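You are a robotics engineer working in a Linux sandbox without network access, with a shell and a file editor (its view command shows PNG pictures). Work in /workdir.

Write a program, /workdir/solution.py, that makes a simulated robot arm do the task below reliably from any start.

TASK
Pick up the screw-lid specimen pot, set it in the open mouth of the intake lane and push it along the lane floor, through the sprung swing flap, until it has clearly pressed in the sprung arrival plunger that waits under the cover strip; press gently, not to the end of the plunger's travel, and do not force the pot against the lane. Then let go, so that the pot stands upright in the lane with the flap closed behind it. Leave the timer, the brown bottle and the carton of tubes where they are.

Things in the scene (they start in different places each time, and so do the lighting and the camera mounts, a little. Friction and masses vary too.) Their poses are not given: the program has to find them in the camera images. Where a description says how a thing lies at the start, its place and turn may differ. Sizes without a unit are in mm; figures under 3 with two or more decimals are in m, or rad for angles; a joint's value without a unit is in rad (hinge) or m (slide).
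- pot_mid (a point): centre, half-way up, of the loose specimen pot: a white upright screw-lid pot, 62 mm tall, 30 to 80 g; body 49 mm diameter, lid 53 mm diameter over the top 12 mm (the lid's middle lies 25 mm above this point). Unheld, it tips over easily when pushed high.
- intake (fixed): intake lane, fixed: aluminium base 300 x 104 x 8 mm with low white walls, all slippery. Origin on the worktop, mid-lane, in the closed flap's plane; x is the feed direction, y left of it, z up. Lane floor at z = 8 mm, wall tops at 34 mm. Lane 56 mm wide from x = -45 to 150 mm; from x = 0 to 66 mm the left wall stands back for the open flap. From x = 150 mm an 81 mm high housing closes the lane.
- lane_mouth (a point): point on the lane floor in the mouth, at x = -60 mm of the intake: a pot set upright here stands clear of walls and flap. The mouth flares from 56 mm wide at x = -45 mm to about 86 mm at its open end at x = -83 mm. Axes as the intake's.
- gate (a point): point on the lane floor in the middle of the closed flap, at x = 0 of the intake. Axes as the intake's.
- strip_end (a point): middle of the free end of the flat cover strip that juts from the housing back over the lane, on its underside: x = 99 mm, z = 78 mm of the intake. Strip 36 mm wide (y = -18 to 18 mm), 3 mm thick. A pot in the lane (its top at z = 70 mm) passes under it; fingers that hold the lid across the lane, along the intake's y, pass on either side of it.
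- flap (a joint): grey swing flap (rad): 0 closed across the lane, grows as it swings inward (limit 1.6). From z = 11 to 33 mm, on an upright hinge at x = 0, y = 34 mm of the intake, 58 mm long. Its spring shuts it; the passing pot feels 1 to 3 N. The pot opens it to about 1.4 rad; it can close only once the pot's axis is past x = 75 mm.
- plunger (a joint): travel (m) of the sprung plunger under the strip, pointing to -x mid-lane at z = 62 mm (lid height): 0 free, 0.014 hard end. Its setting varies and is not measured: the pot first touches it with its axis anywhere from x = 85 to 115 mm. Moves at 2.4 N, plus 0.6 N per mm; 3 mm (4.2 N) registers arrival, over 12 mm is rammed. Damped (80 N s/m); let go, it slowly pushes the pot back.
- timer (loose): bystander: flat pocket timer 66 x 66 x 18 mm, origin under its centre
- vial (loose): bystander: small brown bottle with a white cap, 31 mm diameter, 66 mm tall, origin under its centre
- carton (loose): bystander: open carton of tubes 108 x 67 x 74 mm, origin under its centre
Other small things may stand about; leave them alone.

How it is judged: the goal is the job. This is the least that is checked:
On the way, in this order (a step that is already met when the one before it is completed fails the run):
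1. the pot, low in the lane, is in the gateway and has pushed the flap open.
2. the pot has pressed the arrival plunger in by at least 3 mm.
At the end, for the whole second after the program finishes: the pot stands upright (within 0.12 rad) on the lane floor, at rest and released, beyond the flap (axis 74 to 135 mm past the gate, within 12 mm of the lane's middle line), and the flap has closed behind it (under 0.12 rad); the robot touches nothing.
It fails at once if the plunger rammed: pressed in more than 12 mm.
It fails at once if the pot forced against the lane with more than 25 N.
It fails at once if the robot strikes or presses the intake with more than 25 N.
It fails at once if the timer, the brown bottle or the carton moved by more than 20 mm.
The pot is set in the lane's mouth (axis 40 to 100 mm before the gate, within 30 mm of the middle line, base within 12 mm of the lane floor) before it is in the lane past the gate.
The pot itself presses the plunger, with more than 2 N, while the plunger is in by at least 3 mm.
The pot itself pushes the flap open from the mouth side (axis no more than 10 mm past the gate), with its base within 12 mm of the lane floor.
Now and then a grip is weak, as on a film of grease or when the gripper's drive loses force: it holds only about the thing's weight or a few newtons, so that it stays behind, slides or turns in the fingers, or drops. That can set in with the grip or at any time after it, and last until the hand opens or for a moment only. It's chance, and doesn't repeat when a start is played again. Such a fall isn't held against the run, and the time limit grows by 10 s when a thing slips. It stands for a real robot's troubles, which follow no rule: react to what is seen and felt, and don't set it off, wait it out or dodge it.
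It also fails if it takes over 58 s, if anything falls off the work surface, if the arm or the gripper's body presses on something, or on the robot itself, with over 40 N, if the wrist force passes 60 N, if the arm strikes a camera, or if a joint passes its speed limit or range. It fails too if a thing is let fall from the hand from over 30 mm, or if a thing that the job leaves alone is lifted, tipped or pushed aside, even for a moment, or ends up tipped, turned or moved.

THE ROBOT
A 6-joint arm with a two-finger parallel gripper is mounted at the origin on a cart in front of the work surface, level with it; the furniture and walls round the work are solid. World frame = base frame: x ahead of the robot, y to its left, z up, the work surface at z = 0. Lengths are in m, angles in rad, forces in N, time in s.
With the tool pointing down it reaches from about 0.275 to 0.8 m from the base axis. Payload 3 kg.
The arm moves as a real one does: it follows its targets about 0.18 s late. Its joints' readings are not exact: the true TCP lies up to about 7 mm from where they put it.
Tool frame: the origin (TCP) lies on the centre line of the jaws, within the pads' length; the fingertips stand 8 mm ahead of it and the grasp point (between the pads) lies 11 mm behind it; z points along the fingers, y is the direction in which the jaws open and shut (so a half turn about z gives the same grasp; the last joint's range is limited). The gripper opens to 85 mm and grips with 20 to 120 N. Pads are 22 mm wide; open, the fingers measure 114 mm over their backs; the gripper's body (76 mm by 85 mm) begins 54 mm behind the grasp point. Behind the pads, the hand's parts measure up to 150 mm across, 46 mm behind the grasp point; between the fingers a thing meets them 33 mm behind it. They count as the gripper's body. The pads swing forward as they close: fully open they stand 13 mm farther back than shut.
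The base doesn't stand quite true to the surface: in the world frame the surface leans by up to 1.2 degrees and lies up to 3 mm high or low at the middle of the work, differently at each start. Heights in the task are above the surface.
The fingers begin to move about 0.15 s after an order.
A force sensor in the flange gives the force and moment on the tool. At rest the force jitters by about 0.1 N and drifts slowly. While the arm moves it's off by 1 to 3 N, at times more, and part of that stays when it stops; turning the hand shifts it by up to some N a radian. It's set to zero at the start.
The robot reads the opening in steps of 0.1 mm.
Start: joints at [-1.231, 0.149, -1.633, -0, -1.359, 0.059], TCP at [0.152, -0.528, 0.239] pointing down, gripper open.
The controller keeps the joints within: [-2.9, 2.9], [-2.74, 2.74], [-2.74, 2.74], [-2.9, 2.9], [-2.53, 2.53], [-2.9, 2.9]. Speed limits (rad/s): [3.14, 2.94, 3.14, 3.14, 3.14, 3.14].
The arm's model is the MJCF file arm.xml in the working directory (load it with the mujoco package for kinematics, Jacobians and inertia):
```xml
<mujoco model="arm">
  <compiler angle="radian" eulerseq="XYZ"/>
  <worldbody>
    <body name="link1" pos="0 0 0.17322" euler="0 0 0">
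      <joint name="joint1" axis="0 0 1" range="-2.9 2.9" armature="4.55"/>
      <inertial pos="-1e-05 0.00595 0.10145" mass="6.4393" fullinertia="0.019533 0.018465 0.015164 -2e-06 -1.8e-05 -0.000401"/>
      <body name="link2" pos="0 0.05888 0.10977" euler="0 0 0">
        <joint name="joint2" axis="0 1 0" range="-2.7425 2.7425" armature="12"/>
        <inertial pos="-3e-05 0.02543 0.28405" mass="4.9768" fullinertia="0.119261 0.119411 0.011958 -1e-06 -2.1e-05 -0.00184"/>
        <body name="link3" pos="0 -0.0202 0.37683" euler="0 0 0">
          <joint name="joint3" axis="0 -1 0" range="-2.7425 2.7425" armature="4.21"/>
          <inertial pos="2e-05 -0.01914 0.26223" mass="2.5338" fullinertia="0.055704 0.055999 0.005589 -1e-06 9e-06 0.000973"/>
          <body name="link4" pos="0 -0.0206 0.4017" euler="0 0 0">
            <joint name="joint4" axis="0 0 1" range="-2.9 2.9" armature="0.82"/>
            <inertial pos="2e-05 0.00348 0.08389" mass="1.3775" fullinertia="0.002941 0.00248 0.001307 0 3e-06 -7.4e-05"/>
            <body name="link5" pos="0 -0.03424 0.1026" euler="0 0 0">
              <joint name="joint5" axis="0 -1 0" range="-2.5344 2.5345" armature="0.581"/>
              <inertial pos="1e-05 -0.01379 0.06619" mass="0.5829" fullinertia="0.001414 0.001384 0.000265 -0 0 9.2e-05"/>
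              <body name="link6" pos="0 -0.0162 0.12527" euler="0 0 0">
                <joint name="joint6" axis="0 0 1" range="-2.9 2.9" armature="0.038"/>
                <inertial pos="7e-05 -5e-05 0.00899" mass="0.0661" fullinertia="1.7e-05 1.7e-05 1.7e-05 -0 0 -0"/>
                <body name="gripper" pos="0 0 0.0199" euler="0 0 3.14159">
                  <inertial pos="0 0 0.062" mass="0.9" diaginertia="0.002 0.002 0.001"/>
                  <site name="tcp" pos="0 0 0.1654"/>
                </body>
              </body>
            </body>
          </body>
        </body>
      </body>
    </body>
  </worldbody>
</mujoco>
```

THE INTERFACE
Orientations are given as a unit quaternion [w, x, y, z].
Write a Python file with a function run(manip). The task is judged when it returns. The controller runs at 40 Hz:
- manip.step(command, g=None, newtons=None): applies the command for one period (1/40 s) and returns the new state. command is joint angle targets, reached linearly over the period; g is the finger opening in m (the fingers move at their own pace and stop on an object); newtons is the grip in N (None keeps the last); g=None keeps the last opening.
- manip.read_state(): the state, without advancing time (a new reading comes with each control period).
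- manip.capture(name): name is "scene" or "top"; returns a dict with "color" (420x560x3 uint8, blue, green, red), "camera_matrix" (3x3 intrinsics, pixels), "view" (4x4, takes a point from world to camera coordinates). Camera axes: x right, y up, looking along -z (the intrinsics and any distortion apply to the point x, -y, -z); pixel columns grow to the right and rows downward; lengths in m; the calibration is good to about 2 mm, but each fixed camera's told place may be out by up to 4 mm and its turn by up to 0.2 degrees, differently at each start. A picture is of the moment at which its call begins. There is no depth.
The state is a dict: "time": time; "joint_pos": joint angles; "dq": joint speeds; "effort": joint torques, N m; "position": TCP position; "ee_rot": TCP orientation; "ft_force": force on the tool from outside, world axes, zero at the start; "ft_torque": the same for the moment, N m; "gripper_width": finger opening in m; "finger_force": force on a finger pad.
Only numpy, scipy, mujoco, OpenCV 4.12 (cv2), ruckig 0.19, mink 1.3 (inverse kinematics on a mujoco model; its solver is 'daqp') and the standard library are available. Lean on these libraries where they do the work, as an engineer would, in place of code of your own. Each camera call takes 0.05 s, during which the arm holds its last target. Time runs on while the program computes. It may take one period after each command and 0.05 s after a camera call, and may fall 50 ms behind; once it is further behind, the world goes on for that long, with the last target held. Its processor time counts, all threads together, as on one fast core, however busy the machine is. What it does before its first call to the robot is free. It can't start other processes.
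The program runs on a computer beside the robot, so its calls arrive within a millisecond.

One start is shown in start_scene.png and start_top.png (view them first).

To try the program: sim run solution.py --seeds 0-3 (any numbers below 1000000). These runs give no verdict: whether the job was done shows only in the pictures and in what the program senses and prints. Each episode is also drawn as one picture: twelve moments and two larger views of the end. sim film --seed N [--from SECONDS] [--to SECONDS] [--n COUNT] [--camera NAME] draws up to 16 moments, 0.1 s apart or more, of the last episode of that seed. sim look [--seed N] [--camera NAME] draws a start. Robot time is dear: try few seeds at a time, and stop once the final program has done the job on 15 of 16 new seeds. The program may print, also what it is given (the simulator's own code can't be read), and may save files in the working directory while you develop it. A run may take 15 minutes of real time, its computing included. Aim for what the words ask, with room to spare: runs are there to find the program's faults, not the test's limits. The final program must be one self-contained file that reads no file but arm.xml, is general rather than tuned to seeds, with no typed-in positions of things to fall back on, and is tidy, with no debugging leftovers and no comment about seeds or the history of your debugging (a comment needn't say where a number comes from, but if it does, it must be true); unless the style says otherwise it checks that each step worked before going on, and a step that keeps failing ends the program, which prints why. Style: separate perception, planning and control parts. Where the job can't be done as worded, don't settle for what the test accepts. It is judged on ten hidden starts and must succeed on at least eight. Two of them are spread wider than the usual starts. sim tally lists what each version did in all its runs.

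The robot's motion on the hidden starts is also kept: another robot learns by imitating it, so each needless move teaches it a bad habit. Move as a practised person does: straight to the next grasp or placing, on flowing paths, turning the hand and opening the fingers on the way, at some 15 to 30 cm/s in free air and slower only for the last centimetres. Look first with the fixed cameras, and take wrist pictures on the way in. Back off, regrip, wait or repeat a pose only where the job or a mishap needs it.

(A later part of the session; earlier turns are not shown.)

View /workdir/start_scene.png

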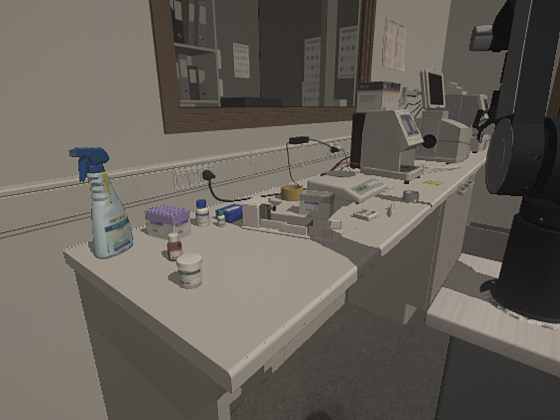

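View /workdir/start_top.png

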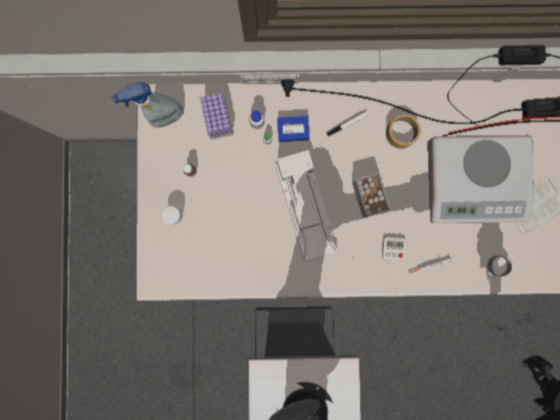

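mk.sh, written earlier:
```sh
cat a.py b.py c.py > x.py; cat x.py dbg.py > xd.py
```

```bash
cd /workdir && sh mk.sh; grep -v '#DBG' x.py > solution.py; wc -l solution.py; sed -n 1,330p solution.py
```

```bash
cd /workdir && sed -n 330,680p solution.py
```

```bash
cd /workdir && cat c.py; sim tally
```

```text
986 solution.py
"""Feed the specimen pot through the intake lane's flap until it presses the arrival plunger.

Perception  finds the lane, the pot and the robot's own hand in the two fixed cameras, and
            estimates their places together with the small errors of cameras and joints.
Planning    turns those places into rounded, jerk-limited paths.
Control     follows the paths, guides the pot along the lane by touch, checks each step and
            takes a fresh hold when the grip fails.
"""
from dataclasses import dataclass
from functools import cached_property, partial

import cv2
import mink
import mujoco
import numpy as np
from ruckig import InputParameter, Ruckig, Trajectory
from scipy.fft import fft2, ifft2
from scipy.linalg import null_space
from scipy.optimize import minimize
from scipy.spatial.distance import cdist
from scipy.spatial.transform import Rotation

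cv2.setNumThreads(1)

# Geometry of the job (m); lane figures are in the intake's frame.
POT_HEIGHT, LID_HEIGHT = 0.062, 0.012
LID_RADIUS, BODY_RADIUS = 0.0265, 0.0245
FLOOR_Z, WALL_Z, HOUSING_Z = 0.008, 0.034, 0.081
FLAP_TOUCH_X, FLAP_CLEAR_X, LAST_TOUCH_X = -0.026, 0.075, 0.115  # of the pot's axis
FLAP_TURNED_X = 0.025  # from here on the flap pushes the pot sideways rather than back
PLUNGER_PRELOAD, PLUNGER_RATE, PLUNGER_DAMPING = 2.4, 600.0, 80.0
UP = np.array([0.0, 0.0, 1.0])

DT = 1 / 40
OPEN, AJAR = 0.085, 0.070
GRIP_FORCE = 20.0  # ample for the pot, and light enough to yield if the pot meets a wall
GRIP_DEPTH = 0.017  # of the TCP below the lid's top: the pads then cover the lid and clear the walls
FREE_SPEED, CARRY_SPEED = 0.29, 0.22
SWING_RADIUS = 0.41  # long moves keep this far from the base axis
HELD_Z = FLOOR_Z + POT_HEIGHT - GRIP_DEPTH  # of the TCP, with the held pot on the lane floor
LANDING_X, LANDING_GAP = -0.081, 0.0075  # where the slow glide on to the lane floor begins
PRESS_DEPTH = 0.0075  # midway between registering arrival and ramming


class Failure(Exception):
    """The job cannot be completed; the message says why."""


class Mishap(Exception):
    """A step went wrong, and the pot has to be found and gripped afresh."""


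def rot_z(yaw):
    c, s = np.cos(yaw), np.sin(yaw)
    return np.array([[c, -s, 0.0], [s, c, 0.0], [0.0, 0.0, 1.0]])


def unit(v):
    return v / (np.linalg.norm(v, axis=-1, keepdims=True) + 1e-12)


# =============================================================================
# Perception
# =============================================================================

class Picture:
    """One camera picture with its projection and an oriented edge measure."""

    def __init__(self, shot):
        self.color = shot["color"]
        self.K = np.asarray(shot["camera_matrix"], float)
        view = np.asarray(shot["view"], float)
        self.R = np.diag([1.0, -1.0, -1.0]) @ view[:3, :3]
        self.eye = -view[:3, :3].T @ view[:3, 3]

    @cached_property
    def log(self):
        return cv2.GaussianBlur(np.log(self.color.astype(np.float32) + 20.0), (0, 0), 0.6)

    @cached_property
    def derivatives(self):
        orders = [(1, 0, 1 / 8), (0, 1, 1 / 8), (2, 0, 1 / 4), (1, 1, 1 / 4), (0, 2, 1 / 4)]
        return [cv2.Sobel(self.log, cv2.CV_32F, dx, dy, scale=k) for dx, dy, k in orders]

    def project(self, points):
        q = (points - self.eye) @ (self.K @ self.R).T
        return q[..., :2] / q[..., 2:]

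    @staticmethod
    def sample(image, pixels):
        grid = np.ascontiguousarray(pixels.reshape(-1, pixels.shape[-2], 2), np.float32)
        values = cv2.remap(image, grid, None, cv2.INTER_LINEAR, borderMode=cv2.BORDER_REPLICATE)
        return values.reshape(pixels.shape[:-1] + image.shape[2:])

    def edge_terms(self, points, tangents):
        """Per model point, the picture's slope across the edge, its slope along it and its curvature across it."""
        pixels = self.project(points)
        along = unit(self.project(points + 1e-3 * tangents) - pixels).astype(np.float32)
        nx, ny = -along[..., 1:], along[..., :1]
        gx, gy, gxx, gxy, gyy = (self.sample(d, pixels) for d in self.derivatives)
        terms = nx * gx + ny * gy, ny * gx - nx * gy, nx * nx * gxx + 2 * nx * ny * gxy + ny * ny * gyy
        return [np.sqrt(np.mean(term ** 2, axis=-1)) for term in terms]

    def edge_strength(self, points, tangents):
        """0..1 for each model point: how clearly a step or thin line runs along its tangent."""
        step, sideways, line = self.edge_terms(points, tangents)
        return np.hypot(step, line) / (np.hypot(step, line) + 2 * sideways + 0.03)

    def edge_agreement(self, points, tangents):
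        """How well the picture's edge directions follow a model's, whatever their contrast; 0 by chance."""
        step, sideways, _ = self.edge_terms(points, tangents)
        return np.mean((step - sideways) / (step + sideways + 0.004), axis=-1)


class PlanView:
    """A picture resampled on a level plane over the arm's reach, as a field of edge directions."""

    CELL = 0.0035
    XS, YS = 0.2 + CELL * np.arange(200), CELL * np.arange(-180, 180)

    def __init__(self, picture, height):
        x, y = np.meshgrid(self.XS, self.YS)
        self.points = np.stack([x, y, np.full_like(x, height)], axis=-1)
        self.in_reach = (np.hypot(x, y) > 0.25) & (np.hypot(x, y) < 0.8)
        self.plan = picture.sample(picture.log, picture.project(self.points))
        gx, gy = (cv2.Sobel(self.plan, cv2.CV_32F, dx, 1 - dx, scale=1 / 8) for dx in (1, 0))
        mean = np.full((1, 3), 1 / 3, np.float32)
        xx, xy, yy = (cv2.GaussianBlur(cv2.transform(g, mean), (0, 0), 0.7) for g in (gx * gx, gx * gy, gy * gy))
        self.spectrum = fft2(((yy - xx) - 2j * xy) / (xx + yy + 0.008 ** 2))

    def match(self, points, tangents, count, allowed=True):
        """The best places for an outline given about its centre, as (score, point) pairs."""
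        cols, rows = np.round(points[:, :2].T / self.CELL).astype(int)
        template = np.zeros_like(self.spectrum)
        np.add.at(template, (rows, cols), (tangents[:, 0] + 1j * tangents[:, 1]) ** 2 / len(points))
        scores = np.where(self.in_reach & allowed, ifft2(self.spectrum * fft2(template).conj()).real, -1)
        found = []
        for _ in range(count):
            _, score, _, (col, row) = cv2.minMaxLoc(scores)
            found.append((score, self.points[row, col]))
            cv2.circle(scores, (col, row), 5, -1.0, -1)
        return found

    def plain(self, radius, tolerance=0.2):
        """Mask of the places round which the picture is of one even colour."""
        size = 2 * round(radius / self.CELL) + 1
        disc = cv2.getStructuringElement(cv2.MORPH_ELLIPSE, (size, size))
        return cv2.morphologyEx(self.plan, cv2.MORPH_GRADIENT, disc).max(axis=2) < tolerance


def box(x0, x1, y0, y1):
    return [(x0, y0), (x1, y0), (x1, y1), (x0, y1)]


class LaneModel:
    """The intake as upright convex prisms (anticlockwise outline, bottom, top, in mm)."""

    CENTRE = np.array([0.060, 0.0, WALL_Z])
    ENDS = {"mouth": np.array([-0.05, 0.0, WALL_Z]), "housing": np.array([0.17, 0.0, WALL_Z])}
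    PRISMS = [
        (box(-90, 210, -52, 52), 0, 8),
        (box(-45, 150, -35, -28), 8, 34),
        (box(-45, -5, 28, 35), 8, 34),
        (box(-4, 70, 41, 48), 8, 34),
        (box(62, 150, 28, 35), 8, 34),
        ([(-83, 43), (-45, 28), (-43, 35), (-80.5, 49.5)], 8, 34),
        ([(-83, -43), (-80.5, -49.5), (-43, -35), (-45, -28)], 8, 34),
        (box(-1.5, 1.5, -24, 34), 11, 33),
        (box(150, 206, -48, 48), 8, 81),
        (box(99, 150, -18, 18), 78, 81),
    ]

    def __init__(self):
        points, tangents, self.solids = [], [], []
        for outline, bottom, top in self.PRISMS:
            low, high = (np.c_[outline, np.full(4, z)] / 1000 for z in (bottom, top))
            sides = unit(np.cross(np.roll(low, -1, axis=0) - low, UP))
            normals = np.vstack([sides, UP, -UP])
            self.solids.append((normals, np.sum(normals * np.vstack([low, high[:1], low[:1]]), axis=1)))
            for starts, ends in ((high, np.roll(high, -1, axis=0)), (low, np.roll(low, -1, axis=0)), (low, high)):
                for a, b in zip(starts, ends):
                    n = int(np.linalg.norm(b - a) / 0.006)
                    points += [a + (b - a) * (i + 0.5) / n for i in range(n) if n > 1]
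                    tangents += [unit(b - a)] * (n if n > 1 else 0)
        self.points, self.tangents = np.array(points), np.array(tangents)

    def edges_seen_from(self, eye):
        """Edge points (about the centre) and tangents that are not hidden from an eye in the lane's frame."""
        rays = unit(eye - self.points)
        hidden = np.zeros(len(rays), bool)
        for normals, offsets in self.solids:
            rate = rays @ normals.T + 1e-9
            reach = (offsets - 2e-4 - self.points @ normals.T) / rate
            enter = np.where(rate < 0, reach, 0.0).max(axis=1)
            hidden |= enter < np.where(rate > 0, reach, np.inf).min(axis=1)
        return self.points[~hidden] - self.CENTRE, self.tangents[~hidden]

    def edges(self, picture, centre, yaw):
        """The edges that show in a picture, about the centre and in world axes."""
        turn = rot_z(yaw)
        points, tangents = self.edges_seen_from((picture.eye - centre) @ turn + self.CENTRE)
        return points @ turn.T, tangents @ turn.T

    def rims(self, picture, centre, yaw):
        """The rims of the top faces, as edges() gives them, directed so that the light side is on the left."""
        points, tangents = self.edges(picture, centre, yaw)
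        x, y, z = np.round(1000 * (points @ rot_z(yaw) + self.CENTRE).T)
        flap, base = z == 33, (z == 8) & ((np.abs(y) == 52) | (x == 210) | (x == -90))
        keep = (np.abs(tangents[:, 2]) < 0.5) & (flap | base | (z == 34) | (z == 81))
        return points[keep], np.where(flap[:, None], -tangents, tangents)[keep]


def circle(radius, count):
    angle = np.linspace(0, 2 * np.pi, count, endpoint=False)
    radial = np.c_[np.cos(angle), np.sin(angle), np.zeros(count)]
    return radius * radial, np.cross(UP, radial)


def pot_edges(picture, lid):
    """Side-view edges of the upright pot, about the middle of its lid's top face."""
    rim, along = circle(LID_RADIUS, 40)
    side = unit(np.cross(UP, picture.eye - lid))
    near = rim @ np.cross(side, UP) > 0.3 * LID_RADIUS
    flanks = [sign * side * (LID_RADIUS if depth < LID_HEIGHT else BODY_RADIUS) - depth * UP
              for sign in (-1, 1) for depth in np.arange(0.002, POT_HEIGHT - 0.015, 0.004)]
    return (np.vstack([rim, rim[near] - LID_HEIGHT * UP, flanks]),
            np.vstack([along, along[near], np.tile(UP, (len(flanks), 1))]))


def soften(contrast):
    """Keep a few strong edges from outweighing many faint ones."""
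    return contrast / np.sqrt(np.abs(contrast) + 0.03)


def lid_likeness(picture, lids):
    """How well each point passes for the middle of a plain disc that is brighter than its surround."""
    rim = picture.project(lids + circle(LID_RADIUS - 0.0005, 32)[0])
    middle = picture.project(lids)
    outward = unit(np.roll(rim, 1, axis=-2) - np.roll(rim, -1, axis=-2))[..., ::-1] * [1, -1]
    outward *= np.sign(np.sum(outward * (rim - middle), axis=-1, keepdims=True))
    outside, inside, inner, face = (picture.sample(picture.log, pixels) for pixels in (
        rim + 0.8 * outward, rim - 0.8 * outward, rim - 1.8 * outward, (rim + middle) / 2))
    contrast = (inside - outside).mean(axis=-1)
    blemish = np.minimum(np.abs(inner - face), 0.2)  # along each spoke, so that a shadow's edge costs little
    tint = np.ptp(face.mean(axis=-2), axis=-1)
    return soften(contrast).mean(axis=-1) - 3 * blemish.mean(axis=(-1, -2)) - np.maximum(tint - 0.25, 0)


def align(picture, fitness, centre, reach, turns=(), grid=1.0):
    """Slide a model across the line of sight to the best fitness(centres, turn): (score, centre, turn).

    A search over the reach (in steps of grid pixels) and over the turns, if any, starts a simplex search."""
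    sight = unit(centre - picture.eye)
    right = unit(np.cross(picture.R[1], sight))
    pixel = np.linalg.norm(centre - picture.eye) / picture.K[0, 0]
    basis = pixel * np.array([right, np.cross(sight, right)])
    count = np.ceil(reach / pixel / grid)
    span = grid * np.arange(-count, count + 1)
    shifts = np.stack(np.meshgrid(span, span), axis=-1).reshape(-1, 2)
    scores = np.array([fitness((centre + shifts @ basis)[:, None], turn) for turn in turns or [0.0]])
    row, col = np.unravel_index(scores.argmax(), scores.shape)
    turn_unit = 0.015
    start = np.r_[shifts[col], [turns[row] / turn_unit] if turns else []]

    def pose(v):
        return centre + v[:2] @ basis, turn_unit * v[2] if turns else 0.0

    def cost(v):
        place, turn = pose(v)
        return -fitness(place[None, None], turn)[0]

    simplex = np.vstack([start, start + 0.6 * grid * np.eye(len(start))])
    fit = minimize(cost, start, method="Nelder-Mead",
                   options=dict(initial_simplex=simplex, xatol=0.04, fatol=1e-2, maxfev=120))
    return (-fit.fun, *pose(fit.x))


def edge_fitness(picture, edges, axis=UP):
    """A fitness for align(): the strength of the picture's edges under a model that turns about an axis."""
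    def fitness(centres, turn):
        points, tangents = edges @ cv2.Rodrigues(turn * axis)[0].T
        return picture.edge_strength(centres + points, tangents).mean(axis=-1)

    edges = np.array(edges)
    return fitness


def rim_fitness(picture, rims):
    """A fitness for align() from above: how much lighter the picture is inside a model's rims than on them."""
    def fitness(centres, turn):
        points, tangents = rims @ rot_z(turn).T
        inside, rim = (picture.sample(grey, picture.project(centres + points + inset * np.cross(UP, tangents)))
                       for inset in (0.003, -0.0007))
        return np.mean(soften(inside - rim), axis=-1)

    rims, grey = np.array(rims), np.log(picture.color.mean(axis=2, dtype=np.float32) + 20.0)
    return fitness


class HandModel:
    """The fully open hand as convex parts in the tool frame, for finding its dark outline."""

    CENTRE = np.array([0.0, 0.0, -0.045])
    # half-width along x, then the outline in (y, z); mm, mirrored for the other finger
    FINGER = [
        (11.0, box(42.7, 50, -43, -5)),
        (10.0, box(43, 57, -56, -12)),
        (13.0, [(43, -52), (73, -52), (75, -57), (73, -60), (43, -60)]),
        (13.0, [(62, -57), (75, -57), (67, -108), (56, -108)]),
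        (13.5, [(43, -54), (52, -61), (19, -100), (9, -93)]),
        (18.0, [(33, -66), (42, -73), (19, -100), (9, -93)]),
        (10.0, box(30, 64, -110, -99)),
    ]

    def __init__(self):
        self.fingers = [np.array([(x, side * y, z) for x in (-half, half) for y, z in outline]) / 1000
                        for half, outline in self.FINGER for side in (-1, 1)]
        rings = [circle(radius, 16)[0] + z * UP for radius, z in ((0.03, -0.075), (0.05, -0.12), (0.05, -0.3))]
        self.body = np.vstack(rings)
        self.wrist = np.array([(x, y, z) for z in (270, 350) for x, y in box(-100, 35, -42, 125)]) / 1000

    def outline(self, picture, position, rotation, zoom=4):
        """Pixels on the fingers' outline, relative to the centre's, and their outward normals."""
        middle = picture.project(position + rotation @ self.CENTRE)
        size = 160 * zoom
        fingers, body = np.zeros((2, size, size), np.uint8)
        wrist = self.wrist @ rot_z(np.arctan2(position[1], position[0])).T
        for mask, parts in ((fingers, [part @ rotation.T for part in self.fingers]),
                            (body, [self.body @ rotation.T, wrist])):
            for part in parts:
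```

```text
            for part in parts:
                pixels = (picture.project(position + part) - middle) * zoom + size / 2
                cv2.fillConvexPoly(mask, cv2.convexHull(np.round(pixels).astype(np.int32)), 255)
        contours = cv2.findContours(fingers, cv2.RETR_LIST, cv2.CHAIN_APPROX_NONE)[0]
        cols, rows = np.vstack(contours)[::zoom, 0].T
        soft = cv2.GaussianBlur(fingers, (0, 0), zoom / 2).astype(np.float32)
        normals = unit(np.c_[soft[rows, cols - 1] - soft[rows, cols + 1], soft[rows - 1, cols] - soft[rows + 1, cols]])
        free = body[rows, cols] == 0
        return (np.c_[cols, rows][free] - size / 2) / zoom, normals[free]

    def sight(self, picture, position, rotation):
        """Where the camera places the centre of the hand that is read to be at this pose; None if unclear."""
        pixels, normals = self.outline(picture, position, rotation)
        if len(pixels) < 20:
            return None
        grey = np.clip(cv2.cvtColor(picture.color, cv2.COLOR_BGR2GRAY), 45, 150).astype(np.float32)

        def fitness(centres, _):
            edge = picture.project(centres) + pixels
            inside, outside = (picture.sample(grey, edge + side * normals) for side in (-0.8, 0.8))
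            return np.mean((outside - inside) / (inside + 45), axis=-1)

        score, centre, _ = align(picture, fitness, position + rotation @ self.CENTRE, 0.018)
        return centre if score > 0.18 else None


def sight_lane(top, scene):
    """The two ends of the lane as each camera places them: its yaw shows from above, its pitch from the side."""
    model, plan = LaneModel(), PlanView(top, WALL_Z)
    points, tangents = model.rims(top, top.eye * [1, 1, 0], 0.0)
    guesses = [(score, centre, yaw) for yaw in np.radians(np.arange(-60, 61, 3))
               for score, centre in plan.match(points @ rot_z(yaw).T, tangents @ rot_z(yaw).T, 1)]
    _, centre, yaw = max(guesses, key=lambda guess: guess[0])
    # Edge strength peaks broadly and brings the model near; the rims' contrast peaks sharply.
    for fitness, turn_step, grid in ((edge_fitness, 0.02, 1.5), (rim_fitness, 0.01, 0.45)):
        top_score, centre, turn = align(top, fitness(top, model.rims(top, centre, yaw)), centre, 0.010,
                                        [turn_step * i for i in range(-3, 4)], grid)
        yaw += turn
    left = rot_z(yaw)[:, 1]
    scene_score, scene_centre, pitch = align(
        scene, edge_fitness(scene, model.edges(scene, centre, yaw), left), centre, 0.016, [0.0])
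    if top_score < 0.04 or scene_score < 0.45:
        raise Failure("the intake lane is not to be seen")
    return {end: {"top": centre + rot_z(yaw) @ (point - model.CENTRE),
                  "scene": scene_centre + cv2.Rodrigues(pitch * left)[0] @ rot_z(yaw) @ (point - model.CENTRE)}
            for end, point in model.ENDS.items()}


def sight_lid_from_above(top, scene, lid):
    """The lid in the top picture, close to the side camera's line of sight to it."""
    rim, along = circle(LID_RADIUS, 40)
    sight = unit((lid - scene.eye) * [1, 1, 0])
    doubt = np.array([sight / 0.025, np.cross(UP, sight) / 0.009]).T

    def fitness(centres, _):
        offset = np.sum(((centres[:, 0] - lid) @ doubt) ** 2, axis=-1)
        return (lid_likeness(top, centres) + 0.35 * top.edge_agreement(centres + rim, along)
                - 0.04 * offset - 0.02 * offset ** 2)

    return align(top, fitness, lid, 0.03)[1]


def sight_pot(top, scene, lane, near=None):
    """The top of the upright pot's lid as each camera places it, or None. Near a given
    point, where there is less to mistake for it, a poorer likeness will do.

    From above the lid can match the bench's white, so the side view leads the search."""
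    plan = PlanView(scene, POT_HEIGHT + FLOOR_Z / 2)
    allowed = plan.plain(0.012) & ~lane.hides_with_housing(scene.eye, plan.points)
    if near is not None:
        allowed &= np.linalg.norm(plan.points - near, axis=-1) < 0.16
    rim, along = circle(LID_RADIUS, 40)
    best_score, best = 1.65 if near is None else 1.5, None
    for roundness, lid in plan.match(rim, along, 5, allowed):
        points, tangents = pot_edges(scene, lid)
        outline = edge_fitness(scene, (points, tangents))
        fit, lid, _ = align(scene, lambda c, _: outline(c, 0.0) + lid_likeness(scene, c), lid, 0.004)
        score = roundness + 0.5 * fit + 2 * scene.edge_agreement(lid + points, tangents)
        if score + 0.3 > best_score:
            top_lid = sight_lid_from_above(top, scene, lid)
            score += 0.3 * top.edge_agreement(top_lid + rim, along)
            if score > best_score:
                best_score, best = score, {"top": top_lid, "scene": lid}
    return best


def sight_obstacles(top, scene, lane, lid, height=0.048):
    """Places (x, y) beside the pot and the lane's low walls where something stands taller than a
    height: both cameras see outlines there, which a shadow or a flat thing does not give."""
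    above, aside = PlanView(top, height), PlanView(scene, height)
    points = above.points[~above.plain(0.008, 0.15) & ~aside.plain(0.008, 0.15) & above.in_reach]
    x, y, _ = lane.to_local(points).T
    sight = unit(np.cross(UP, lid - scene.eye))
    by_pot = (np.abs((points - lid) @ sight) < 0.04) & (np.linalg.norm(points - lid, axis=1) < 0.075)
    by_walls = (x > -0.11) & (x < 0.095) & (np.abs(y) < 0.075)
    return points[~by_pot & ~by_walls, :2]


def flap_is_shut(before, after, survey):
    """Whether the grey flap's face shows in the side view where it did at the start."""
    face = np.array([(0.0, y, z) for y in np.arange(-0.022, 0.0, 0.002) for z in (0.027, 0.030)])
    lane, darkness = survey.lane, []
    for picture in (before, after):
        flap, wall = (picture.sample(picture.log, picture.project(survey.as_told("scene", lane.to_world(points))))
                      for points in (face, face * [0, 0, 1] + face[:, 1:2] * [1, 0, 0] + [-0.02, -0.028, -0.003]))
        darkness.append(wall.mean() - flap.mean())
    return darkness[1] > 0.4 * darkness[0]


@dataclass
class Lane:
    """The intake's frame in the world."""
    origin: np.ndarray
    axes: np.ndarray

    def to_world(self, points):
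        return self.origin + np.asarray(points) @ self.axes.T

    def to_local(self, points):
        return (points - self.origin) @ self.axes

    def carries(self, point):
        """Whether a pot with its axis at this point stands on the lane floor."""
        x, y, _ = self.to_local(point)
        return -0.09 < x < 0.15 and abs(y) < 0.03

    def hides_with_housing(self, eye, points):
        """Whether the lines of sight to points pass through the housing's top."""
        eye, points = self.to_local(eye), self.to_local(points)
        hits = eye + (points - eye) * (HOUSING_Z - eye[2]) / (points[..., 2:] - eye[2])
        return (np.abs(hits[..., 0] - 0.17) < 0.045) & (np.abs(hits[..., 1]) < 0.055)


class Survey:
    """Joint least-squares estimate, from all sightings, of the places of the lane and the pot
    and of the small errors in the bench's plane, the camera mounts and the joint readings."""

    # Unknowns, scaled by how large each is likely to be.
    BENCH, MOUNTS, JOINTS, PLACES = slice(0, 3), slice(3, 15), slice(15, 21), slice(21, 27)
    SPREAD = np.r_[0.002, 0.009, 0.009, np.tile([0.0022] * 3 + [0.0016] * 3, 2), [0.004] * 6, [1.0] * 6]
    CAMERAS, THINGS = ("top", "scene"), ("mouth", "housing", "pot")

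    def __init__(self, pictures, lane_ends):
        self.cameras = pictures
        self.middle = lane_ends["mouth"]["top"][:2]
        self.sightings = {"hand": []}
        self.errors = np.zeros(len(self.SPREAD))
        for end, points in lane_ends.items():
            self.add_thing(end, points, WALL_Z)

    def add_thing(self, thing, points, height):
        """Set the sightings of a point of the lane or the pot that lies at a known height above the bench."""
        index = self.PLACES.start + 2 * self.THINGS.index(thing)
        self.sightings[thing] = []
        for camera, seen in points.items():
            point = np.r_[0.0, 0.0, height]
            rate = np.zeros((3, len(self.SPREAD)))
            rate[:2, index:index + 2] = np.eye(2)
            rate[:, self.BENCH] = [[0, -height, 0], [0, 0, -height], [1, *(seen[:2] - self.middle)]]
            self.sightings[thing].append(self.equations(camera, seen, point, rate) + (point, rate))
        self.solve()

    def add_hand(self, camera, seen, read, jacobian):
        rate = np.zeros((3, len(self.SPREAD)))
        rate[:, self.JOINTS] = jacobian
        self.sightings["hand"].append(self.equations(camera, seen, read, rate))
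        self.solve()

    def equations(self, camera, seen, point, rate):
        """Two rows of A @ errors = b, saying that point + rate @ errors is on the line of sight."""
        picture, rate = self.cameras[camera], rate.copy()
        sight = seen - picture.eye
        index = self.MOUNTS.start + 6 * self.CAMERAS.index(camera)
        rate[:, index:index + 6] = np.c_[np.eye(3), np.cross(np.eye(3), sight).T]
        across = null_space(sight[None]).T / (0.4 * np.linalg.norm(sight) / picture.K[0, 0])
        return across @ rate, across @ (seen - point)

    def solve(self):
        rows = [row for sightings in self.sightings.values() for row in sightings]
        a = np.vstack([row[0] for row in rows] + [np.diag(1 / self.SPREAD)])
        b = np.concatenate([row[1] for row in rows] + [np.zeros(len(self.SPREAD))])
        self.errors = np.linalg.lstsq(a, b, rcond=None)[0]

    def place(self, thing):
        point, rate = self.sightings[thing][0][2:]
        return point + rate @ self.errors

    @property
    def joint_offsets(self):
        return self.errors[self.JOINTS]

    @property
    def lane(self):
        up = unit(np.r_[-self.errors[self.BENCH][1:], 1.0])
        left = unit(np.cross(up, self.place("housing") - self.place("mouth")))
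        axes = np.column_stack([np.cross(left, up), left, up])
        return Lane(self.place("mouth") - axes @ LaneModel.ENDS["mouth"], axes)

    def as_told(self, camera, points):
        """Where a camera, by its own calibration, would place points of the world."""
        index = self.MOUNTS.start + 6 * self.CAMERAS.index(camera)
        shift, turn = self.errors[index:index + 6].reshape(2, 3)
        return points + shift + np.cross(turn, points - self.cameras[camera].eye)


# =============================================================================
# Planning
# =============================================================================

class Path:
    """Straight legs joined by rounded corners, with the hand turning over a given share of the way."""

    def __init__(self, waypoints, roundings, start_rotation, end_rotation, turn_span=(0.0, 0.85)):
        waypoints = np.asarray(waypoints, float)
        points, u = [waypoints[:1]], np.linspace(0, 1, 40)[:, None]
        for i, rounding in enumerate(roundings, start=1):
            ends = []
            for j in (i - 1, i + 1):
                leg = waypoints[j] - waypoints[i]
                share = 0.95 if j in (0, len(waypoints) - 1) else rounding / (rounding + roundings[j - 1])
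                ends.append(waypoints[i] + unit(leg) * min(rounding, share * np.linalg.norm(leg)))
            points.append((1 - u) ** 2 * ends[0] + 2 * u * (1 - u) * waypoints[i] + u ** 2 * ends[1])
        self.points = np.vstack(points + [waypoints[-1:]])
        self.distances = np.r_[0, np.cumsum(np.linalg.norm(np.diff(self.points, axis=0), axis=1))]
        self.length = self.distances[-1]
        self.start_rotation, self.turn_span = start_rotation, turn_span
        self.turn = Rotation.from_matrix(end_rotation @ start_rotation.T).as_rotvec()

    def pose(self, distance):
        position = np.array([np.interp(distance, self.distances, axis) for axis in self.points.T])
        u = np.interp(distance / max(self.length, 1e-9), self.turn_span, (0, 1))
        return position, Rotation.from_rotvec(self.turn * u * u * (3 - 2 * u)).as_matrix() @ self.start_rotation

    def nearest(self, point):
        """Distance along the path at which it passes closest over a point."""
        distances = np.linspace(0, self.length, 200)
        x, y = (np.interp(distances, self.distances, axis) for axis in self.points.T[:2])
        return distances[np.hypot(x - point[0], y - point[1]).argmin()]

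    def timing(self, speed, end_speed=0.0):
        """Jerk-limited progress along the path."""
        job, trajectory = InputParameter(1), Trajectory(1)
        job.target_position, job.target_velocity = [self.length], [end_speed]
        job.max_velocity, job.max_acceleration, job.max_jerk = [speed], [0.6], [4.0]
        job.min_acceleration = [-0.35]
        job.minimum_duration = 1.2 * np.linalg.norm(self.turn)
        Ruckig(1).calculate(job, trajectory)
        return trajectory


def hand_rotation(lane, turn=0.0):
    """Fingers square to the bench and jaws across the lane, or turned from there about the vertical."""
    return lane.axes @ rot_z(turn) @ np.diag([1.0, -1.0, -1.0])


def choose_grasp(lane, lid, obstacles):
    """The hand's rotation: jaws across the lane, or the least turn from there that leaves the fingers room."""
    def cost(turn):
        x, y = np.abs((obstacles - lid[:2]) @ hand_rotation(lane, turn)[:2, :2]).T
        return np.sum((x < 0.016) & (y < 0.06)) + 6 * abs(turn)

    turns = [0.0] if lane.carries(lid) else np.radians(np.arange(-75, 76, 15))
    return hand_rotation(lane, min(turns, key=cost))


def plan_reach(position, rotation, grasp, grasp_rotation):
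    """Over everything on the bench, round the base, and down on to the grasp."""
    above = grasp + 0.09 * UP
    waypoints, roundings = [position, above, grasp], [0.055]
    chord = (above - position)[:2]
    share = -position[:2] @ chord / (chord @ chord + 1e-9)
    inner = position + share * (above - position)
    if 0.15 < share < 0.85 and np.hypot(*inner[:2]) < SWING_RADIUS - 0.03:
        inner[:2] = unit(inner[:2]) * SWING_RADIUS
        waypoints, roundings = [position, inner, above, grasp], [0.25, 0.055]
    return Path(waypoints, roundings, rotation, grasp_rotation, (0.0, 0.75))


def plan_carry(position, rotation, lane, obstacles):
    """Up, across, and down a slope into the mouth, ending just above the lane floor.

    The pot is carried just over the walls, or higher if something taller is on the way."""
    start, end = lane.to_local(position), np.array([-0.102, 0.0, 0.0])
    route = lane.to_world(np.linspace(start, end, 40))[:, :2]
    crowded = np.sum(cdist(obstacles, route).min(axis=1) < LID_RADIUS + 0.01) > 8
    level = (HOUSING_Z if crowded else WALL_Z) + 0.021 + POT_HEIGHT - GRIP_DEPTH
    waypoints = lane.to_world([start, (*start[:2], level), (*end[:2], level), (LANDING_X, 0.0, HELD_Z + LANDING_GAP)])
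    return Path(waypoints, [0.03, 0.035], rotation, hand_rotation(lane), (0.15, 0.8))


def plan_lookout(position, rotation, swing):
    """Up if low, then round the base by an angle, to take the arm and its shadow out of the cameras' way."""
    above = np.r_[position[:2], max(position[2], 0.17)]
    aside = rot_z(swing) @ (unit(above * [1, 1, 0]) * SWING_RADIUS) + 0.22 * UP
    return Path([position, above, aside], [0.05], rotation, rot_z(swing) @ rotation, (0.25, 1.0))


# =============================================================================
# Control
# =============================================================================

class Arm:
    """Cartesian control of the arm, with its joint readings corrected by the surveyed offsets."""

    def __init__(self, manip):
        model = mujoco.MjModel.from_xml_path("arm.xml")
        self.commanded, self.measured = mink.Configuration(model), mink.Configuration(model)
        self.task = mink.FrameTask("tcp", "site", position_cost=1.0, orientation_cost=1.0)
        self.limits = [mink.ConfigurationLimit(model)]
        self.manip, self.state = manip, manip.read_state()
        self.offsets, self.wanted_offsets = np.zeros(6), np.zeros(6)
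        self.opening = OPEN
        self.commanded.update(self.state["joint_pos"])
        self.target, self.target_rotation = self.pose(self.state["joint_pos"])
        self.position = self.target
        self.velocity, self.wrenches = np.zeros(3), []

    def pose(self, joints):
        self.measured.update(joints)
        site = self.measured.data.site("tcp")
        return site.xpos.copy(), site.xmat.reshape(3, 3).copy()

    def jacobian(self, joints, point):
        self.measured.update(joints)
        jacobian, model = np.zeros((3, 6)), self.measured.model
        mujoco.mj_jac(model, self.measured.data, jacobian, None, point, model.body("gripper").id)
        return jacobian

    def step(self, position=None, rotation=None):
        """One control period towards a pose; what is left out stays as it was."""
        self.target = self.target if position is None else position
        self.target_rotation = self.target_rotation if rotation is None else rotation
        self.task.set_target(mink.SE3.from_rotation_and_translation(
            mink.SO3.from_matrix(self.target_rotation), self.target))
        for _ in range(2):
            self.commanded.integrate_inplace(
                mink.solve_ik(self.commanded, [self.task], 1.0, "daqp", damping=1e-6, limits=self.limits), 1.0)
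        self.offsets = self.offsets + 0.2 * (self.wanted_offsets - self.offsets)
        self.state = self.manip.step(self.commanded.q - self.offsets, self.opening, GRIP_FORCE)
        position = self.pose(self.state["joint_pos"] + self.offsets)[0]
        self.position, self.velocity = position, (position - self.position) / DT
        self.wrenches.append([self.state["ft_force"], self.state["ft_torque"]])

    def wrench(self, periods=1):
        """Force and moment on the tool, averaged over the last periods."""
        return np.mean(self.wrenches[-periods:], axis=0)

    def move_to(self, position, speed):
        self.follow(Path([self.target, position], [], self.target_rotation, self.target_rotation), speed)

    def halt(self):
```

```text
class Grip:
    """The fingers' hold on the lid, as their opening and their force tell it."""

    def __init__(self, arm):
        self.arm = arm
        self.periods, self.width, self.faltered = 0, 0.0, False

    def close(self):
        arm = self.arm
        arm.opening = 0.0
        arm.wait(1.2, lambda: arm.state["gripper_width"] < 2 * LID_RADIUS - 0.0002)
        self.periods, self.faltered = 0, False
        if not 0.047 < arm.state["gripper_width"] < 0.055:
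            raise Mishap("the fingers did not close on the lid")

    def watch(self):
        """Call every period while holding: notes a weak or shifting hold, raises Mishap at a lost one."""
        width, force = self.arm.state["gripper_width"], self.arm.state["finger_force"]
        if width < 0.047:
            raise Mishap("the pot slipped out of the fingers")
        self.periods += 1
        if self.periods < 4:
            self.width = width
        elif not self.faltered and (abs(width - self.width) > 0.00035 or force < 0.6 * GRIP_FORCE):
            print("The grip is faltering.")
            self.faltered = True

    def open(self, opening):
        self.arm.opening = opening
        if not self.arm.wait(1.0, lambda: self.arm.state["gripper_width"] > 2 * LID_RADIUS + 0.006):
            raise Failure("the fingers do not open")


class Feeder:
    """Guides the held pot along the lane by touch: lightly on the floor, and yielding to the walls."""

    FLOOR_LOAD, SEATED_LOAD, WALL_LOAD, FLAP_SIDE_LOAD, MOST_LOAD = 3.0, 5.5, 1.2, 3.4, 15.0
    FLOOR_DRAG = 0.23  # share of the floor's load that its friction adds to the reading against the feed
    GLIDE_SPEED, FUNNEL_SPEED, FEED_SPEED, SEEK_SPEED = 0.014, 0.035, 0.06, 0.025

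    def __init__(self, arm, grip, lane, zero):
        self.arm, self.grip, self.lane, self.zero = arm, grip, lane, zero
        self.target, self.speed = lane.to_local(arm.target), 0.0

    @property
    def position(self):
        return self.lane.to_local(self.arm.position)

    def loads(self, periods=1):
        """Forces on the pot: against the feed, to the left, and up from the floor.

        The level ones come from the moments, which are much steadier than the forces in motion;
        the lever arms run from the flange to the lid and to the walls."""
        force, moment = (self.arm.wrench(periods) - self.zero) @ self.lane.axes
        return moment[1] / 0.158 - self.FLOOR_DRAG * max(force[2], 0.0), moment[0] / 0.197, force[2]

    def move(self, speed, climb=None, stop_x=np.inf):
        """One period along the lane; without a climb rate, the height follows the floor."""
        against, left, up = self.loads()
        if np.hypot(against, left) > self.MOST_LOAD:
            raise Mishap("the pot is jammed in the lane")
        at_flap = self.position[0] > FLAP_TOUCH_X - 0.008
        slack = self.FLAP_SIDE_LOAD if at_flap and left < 0 else self.WALL_LOAD
        wall = left - np.clip(left, -slack, slack)
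        self.speed += np.clip(speed - self.speed, -0.25 * DT, 0.15 * DT)
        if abs(wall) > 2.0:
            self.speed = min(self.speed, 0.008)
        if climb is None:
            climb = 0.0003 * (up - self.FLOOR_LOAD) + 0.001 * max(up - 9.0, 0.0)
        self.target += DT * np.array([self.speed, np.clip(0.003 * wall, -0.015, 0.015), climb])
        self.target[0] = min(self.target[0], stop_x)
        self.arm.step(self.lane.to_world(self.target))
        self.grip.watch()

    def seat(self):
        """Glide down until the pot stands firmly on the floor; False if it gives way in the fingers instead.

        Creeping forward keeps the joints turning, so they do not stick and jolt the pot."""
        self.speed, touch_z = self.GLIDE_SPEED / 2, HELD_Z - 0.004
        while self.position[2] > touch_z - 0.002:
            height = self.target[2] - HELD_Z
            self.move(np.interp(height, (LANDING_GAP, 0.012), (self.GLIDE_SPEED, 0.005)),
                      -np.interp(height, (0.0, LANDING_GAP), (0.0045, 0.009)))
            up = self.loads()[2]
            if self.loads(2)[2] > 2.0:
                touch_z = max(touch_z, min(self.position[2], HELD_Z + 0.003))
            if up > self.SEATED_LOAD:
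                self.target[2] = self.position[2] + 0.0001
                print('  seated',(self.position*1e3).round(1),self.arm.state['time'])  #DBG
                return True
        return False

    def take_hold(self):
        """Grip the pot where it stands in the lane, and ease off the load that the closing pads put on it."""
        self.zero = self.arm.wrench(4)
        self.grip.close()
        self.target, self.speed = self.lane.to_local(self.arm.target), 0.0
        for _ in range(20):
            if self.loads()[2] < self.SEATED_LOAD:
                break
            self.move(0.0, 0.025)
        self.target[2] = self.position[2] + 0.001

    def regrip(self, x):
        """Let the pot stand, and grip it afresh with its axis at x."""
        print('  regrip',x,self.arm.state['time'])  #DBG
        self.arm.halt()
        self.grip.open(OPEN)
        self.arm.move_to(self.lane.to_world([x, self.position[1], HELD_Z]), 0.1)
        self.arm.wait(0.25)
        self.take_hold()

    def back_out(self):
        """Take the pot back out of the flap's push, which would shoot it out of the lane if it were let go."""
        self.arm.halt()
        x, y, z = self.position
        if FLAP_TOUCH_X - 0.008 < x < FLAP_TURNED_X:
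            self.arm.move_to(self.lane.to_world([FLAP_TOUCH_X - 0.008, y, z + 0.002]), 0.08)
            self.arm.wait(0.2)

    def pass_flap(self):
        """Push through the funnel and on until the flap no longer resists."""
        while self.position[0] < FLAP_CLEAR_X - 0.003:
            x = self.position[0]
            if self.grip.faltered and x < FLAP_TOUCH_X - 0.012:
                self.regrip(x + 0.003)
            elif self.grip.faltered and x < FLAP_TURNED_X:
                raise Mishap("the grip gave way in the gateway")
            self.move(self.FUNNEL_SPEED if x < FLAP_TOUCH_X - 0.018
                      else self.FEED_SPEED if x < FLAP_CLEAR_X - 0.014 else self.SEEK_SPEED)

    def press(self):
        """Push on to the plunger, wherever it is set, and hold it in by PRESS_DEPTH.

        Returns where the pot first touched it and the depth that its spring's force shows."""
        most = PLUNGER_PRELOAD + PLUNGER_RATE * (PRESS_DEPTH + 0.002)
        touch_x, free, still = self.position[0], 0.0, 0
        while still < 12:
            x, against = self.position[0], self.loads(2)[0]
            if against - free < 0.7:
                touch_x, free = x, free + 0.15 * (np.clip(against, 0.0, 1.0) - free)
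            spring = against - free - PLUNGER_DAMPING * max(self.arm.velocity @ self.lane.axes[:, 0], 0.0)
            stop_x = min(touch_x + PRESS_DEPTH + 0.0007, x + (most - spring) / PLUNGER_RATE, LAST_TOUCH_X + 0.016)
            before = self.target[0]
            self.move(self.SEEK_SPEED, stop_x=max(stop_x, before))
            still = still + 1 if self.target[0] - before < 0.4 * self.speed * DT else 0
        depth = (self.loads(3)[0] - PLUNGER_PRELOAD) / PLUNGER_RATE
        print('  touch %.1f travel %.1f depth %.1f'%(touch_x*1e3,(self.position[0]-touch_x)*1e3,depth*1e3))  #DBG
        return touch_x, depth

    def feed(self):
        """Through the flap and on to the plunger, with a fresh grip if the pot slides instead of pressing it."""
        self.pass_flap()
        for _ in range(3):
            touch_x, depth = self.press()
            if depth > 0.0045:
                print(f"The plunger is pressed in by about {1000 * depth:.0f} mm.")
                return
            if touch_x > LAST_TOUCH_X + 0.008:
                break
            if self.loads(3)[0] > 0.5:
                print("The pot slid in the fingers against the plunger.")
                self.regrip(touch_x - 0.001)
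        raise Mishap("the plunger's spring was not felt")


class Job:
    """The steps of the job, and the way back into them after a mishap."""

    ATTEMPTS = 4

    def __init__(self, manip, hand):
        self.manip, self.hand, self.arm = manip, hand, Arm(manip)
        self.grip, self.feeder = Grip(self.arm), None
        self.first = self.pictures()
        self.survey = Survey(self.first, sight_lane(**self.first))
        self.find_pot(self.first, swing=0.35)
        self.obstacles = sight_obstacles(**self.first, lane=self.survey.lane, lid=self.survey.place("pot"))

    def pictures(self):
        return {name: Picture(self.manip.capture(name)) for name in Survey.CAMERAS}

    def find_pot(self, pictures, swing, near=None):
        """If the pot does not show, the arm's shadow may lie across its lid: swing the arm and look again."""
        arm, lane = self.arm, self.survey.lane
        for look in range(3):
            if look:
                arm.follow(plan_lookout(arm.target, arm.target_rotation, swing), FREE_SPEED)
                pictures = self.pictures()
            points = sight_pot(**pictures, lane=lane, near=near)
            if points is not None:
                return self.survey.add_thing("pot", points, POT_HEIGHT + FLOOR_Z * lane.carries(points["top"]))
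        raise Failure("no upright pot is to be seen")

    def look_at_hand(self, camera):
        joints = self.manip.read_state()["joint_pos"]
        picture = Picture(self.manip.capture(camera))
        position, rotation = self.arm.pose(joints)
        seen, read = self.hand.sight(picture, position, rotation), position + rotation @ HandModel.CENTRE
        print(' ',camera,(read*1e3).round(),None if seen is None else ((seen-read)*1e3).round(1))  #DBG
        if seen is not None:
            self.survey.add_hand(camera, seen, read, self.arm.jacobian(joints, read))
            self.arm.wanted_offsets = self.survey.joint_offsets

    def reach(self, calibrate):
        """Bring the open fingers round the lid; on the first way in, the cameras also check the hand."""
        arm, survey = self.arm, self.survey
        lid, lane = survey.place("pot"), survey.lane
        rotation = choose_grasp(lane, lid, self.obstacles)
        path = plan_reach(arm.target, arm.target_rotation, lid - GRIP_DEPTH * UP, rotation)
        stations = [(min(path.nearest(lane.origin), path.length - 0.25), "scene"),
                    (path.length - 0.11, "top"), (path.length - 0.10, "scene")] if calibrate else []
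        arm.follow(path, FREE_SPEED, shift=lambda: survey.place("pot") - lid,
                   looks=[(distance, partial(self.look_at_hand, camera)) for distance, camera in stations])
        lane=survey.lane; note(O=lane.origin,A=lane.axes,off=survey.joint_offsets)  #DBG

    def carry(self):
        """Take the pot from the bench to just above the mouth; less low if it may have sagged in the fingers."""
        arm, grip, lane = self.arm, self.grip, self.survey.lane

        def allowance():
            return 0.016 * UP * (grip.faltered and abs(lane.to_local(arm.target)[1]) < 0.05)

        def watch():
            grip.watch()
            grip.faltered |= grip.periods > 25 and np.linalg.norm(arm.wrench()[0] - arm.wrench(8)[0]) > 7.0

        path = plan_carry(arm.target, arm.target_rotation, lane, self.obstacles)
        arm.follow(path, CARRY_SPEED, 0.012, shift=allowance, watch=watch)

    def attempt(self, first):
        self.feeder = None
        self.reach(calibrate=first)
        lane = self.survey.lane
        if lane.carries(self.survey.place("pot")):
            self.arm.wait(0.25)
            self.feeder = Feeder(self.arm, self.grip, lane, self.arm.wrench(4))
            self.feeder.take_hold()
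        else:
            self.grip.close()
            self.carry()
            self.feeder = Feeder(self.arm, self.grip, lane, self.arm.wrench(8))
            if not self.feeder.seat() or self.grip.faltered:
                self.feeder.regrip(self.feeder.position[0])
        self.feeder.feed()

    def recover(self):
        """Let go, clear the cameras' view, and find the pot near where it was lost."""
        arm = self.arm
        arm.halt()
        if self.feeder:
            self.feeder.back_out()
        lost_at = arm.position
        self.grip.open(OPEN)
        arm.follow(plan_lookout(arm.target, arm.target_rotation, -0.6), FREE_SPEED)
        self.find_pot(self.pictures(), swing=-0.35, near=lost_at)

    def finish(self):
        """Let go, so that the plunger eases the pot back, lift the hand clear, and check the flap."""
        self.grip.open(AJAR)
        self.arm.move_to(self.arm.target + 0.075 * UP, FREE_SPEED)
        picture = Picture(self.manip.capture("scene"))
        if not flap_is_shut(self.first["scene"], picture, self.survey):
            raise Failure("the flap is not seen to be shut behind the pot")

    def run(self):
        for attempt in range(self.ATTEMPTS):
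            try:
                self.attempt(first=attempt == 0)
                return self.finish()
            except Mishap as mishap:
                print(f"Mishap: {mishap}.")
                print('  at',self.survey.lane.to_local(self.arm.position).round(4),self.arm.state['time'])  #DBG
                self.recover()
        raise Failure(f"{self.ATTEMPTS} attempts went wrong")


def run(manip):
    try:
        Job(manip, HandModel()).run()
        print("Done: the pot stands in the lane behind the shut flap.")
    except Failure as failure:
        print(f"Stopped: {failure}.")
versions 1-1: 2 runs
version 2, grab.py: 10 runs, on seeds 2-11; peak wrist force 0 N, highest fall 0 mm, largest shift of a thing to be left alone 0 mm
version 3, x1.py: 2 runs, on seeds 0-1; peak wrist force 51 N, highest fall 0 mm, largest shift of a thing to be left alone 0 mm
version 4, x2.py: 1 runs, on seeds 6; peak wrist force 1 N, highest fall 0 mm, largest shift of a thing to be left alone 0 mm
version 5, x3.py: 2 runs, on seeds 0-1; peak wrist force 0 N, highest fall 0 mm, largest shift of a thing to be left alone 0 mm
version 6, x3.py: 2 runs, on seeds 0-1; peak wrist force 28 N, highest fall 0 mm, largest shift of a thing to be left alone 0 mm
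version 7, grab.py: 16 runs, on seeds 12-27; peak wrist force 0 N, highest fall 0 mm, largest shift of a thing to be left alone 0 mm
version 8, xd.py: 4 runs, on seeds 2-5; peak wrist force 13 N, highest fall 0 mm, largest shift of a thing to be left alone 0 mm
version 9, xd.py: 4 runs, on seeds 6-9; peak wrist force 22 N, highest fall 0 mm, largest shift of a thing to be left alone 0 mm
version 10, xd.py: 4 runs, on seeds 8,10,12,17; peak wrist force 13 N, highest fall 0 mm, largest shift of a thing to be left alone 0 mm
version 11, xi.py: 4 runs, on seeds 8-10,17; peak wrist force 19 N, highest fall 28 mm, largest shift of a thing to be left alone 0 mm
version 12, xi.py: 4 runs, on seeds 8-10,17; peak wrist force 16 N, highest fall 0 mm, largest shift of a thing to be left alone 0 mm
version 13, xi.py: 4 runs, on seeds 8-10,17; peak wrist force 23 N, highest fall 0 mm, largest shift of a thing to be left alone 0 mm
The program as it stands hasn't run.
```

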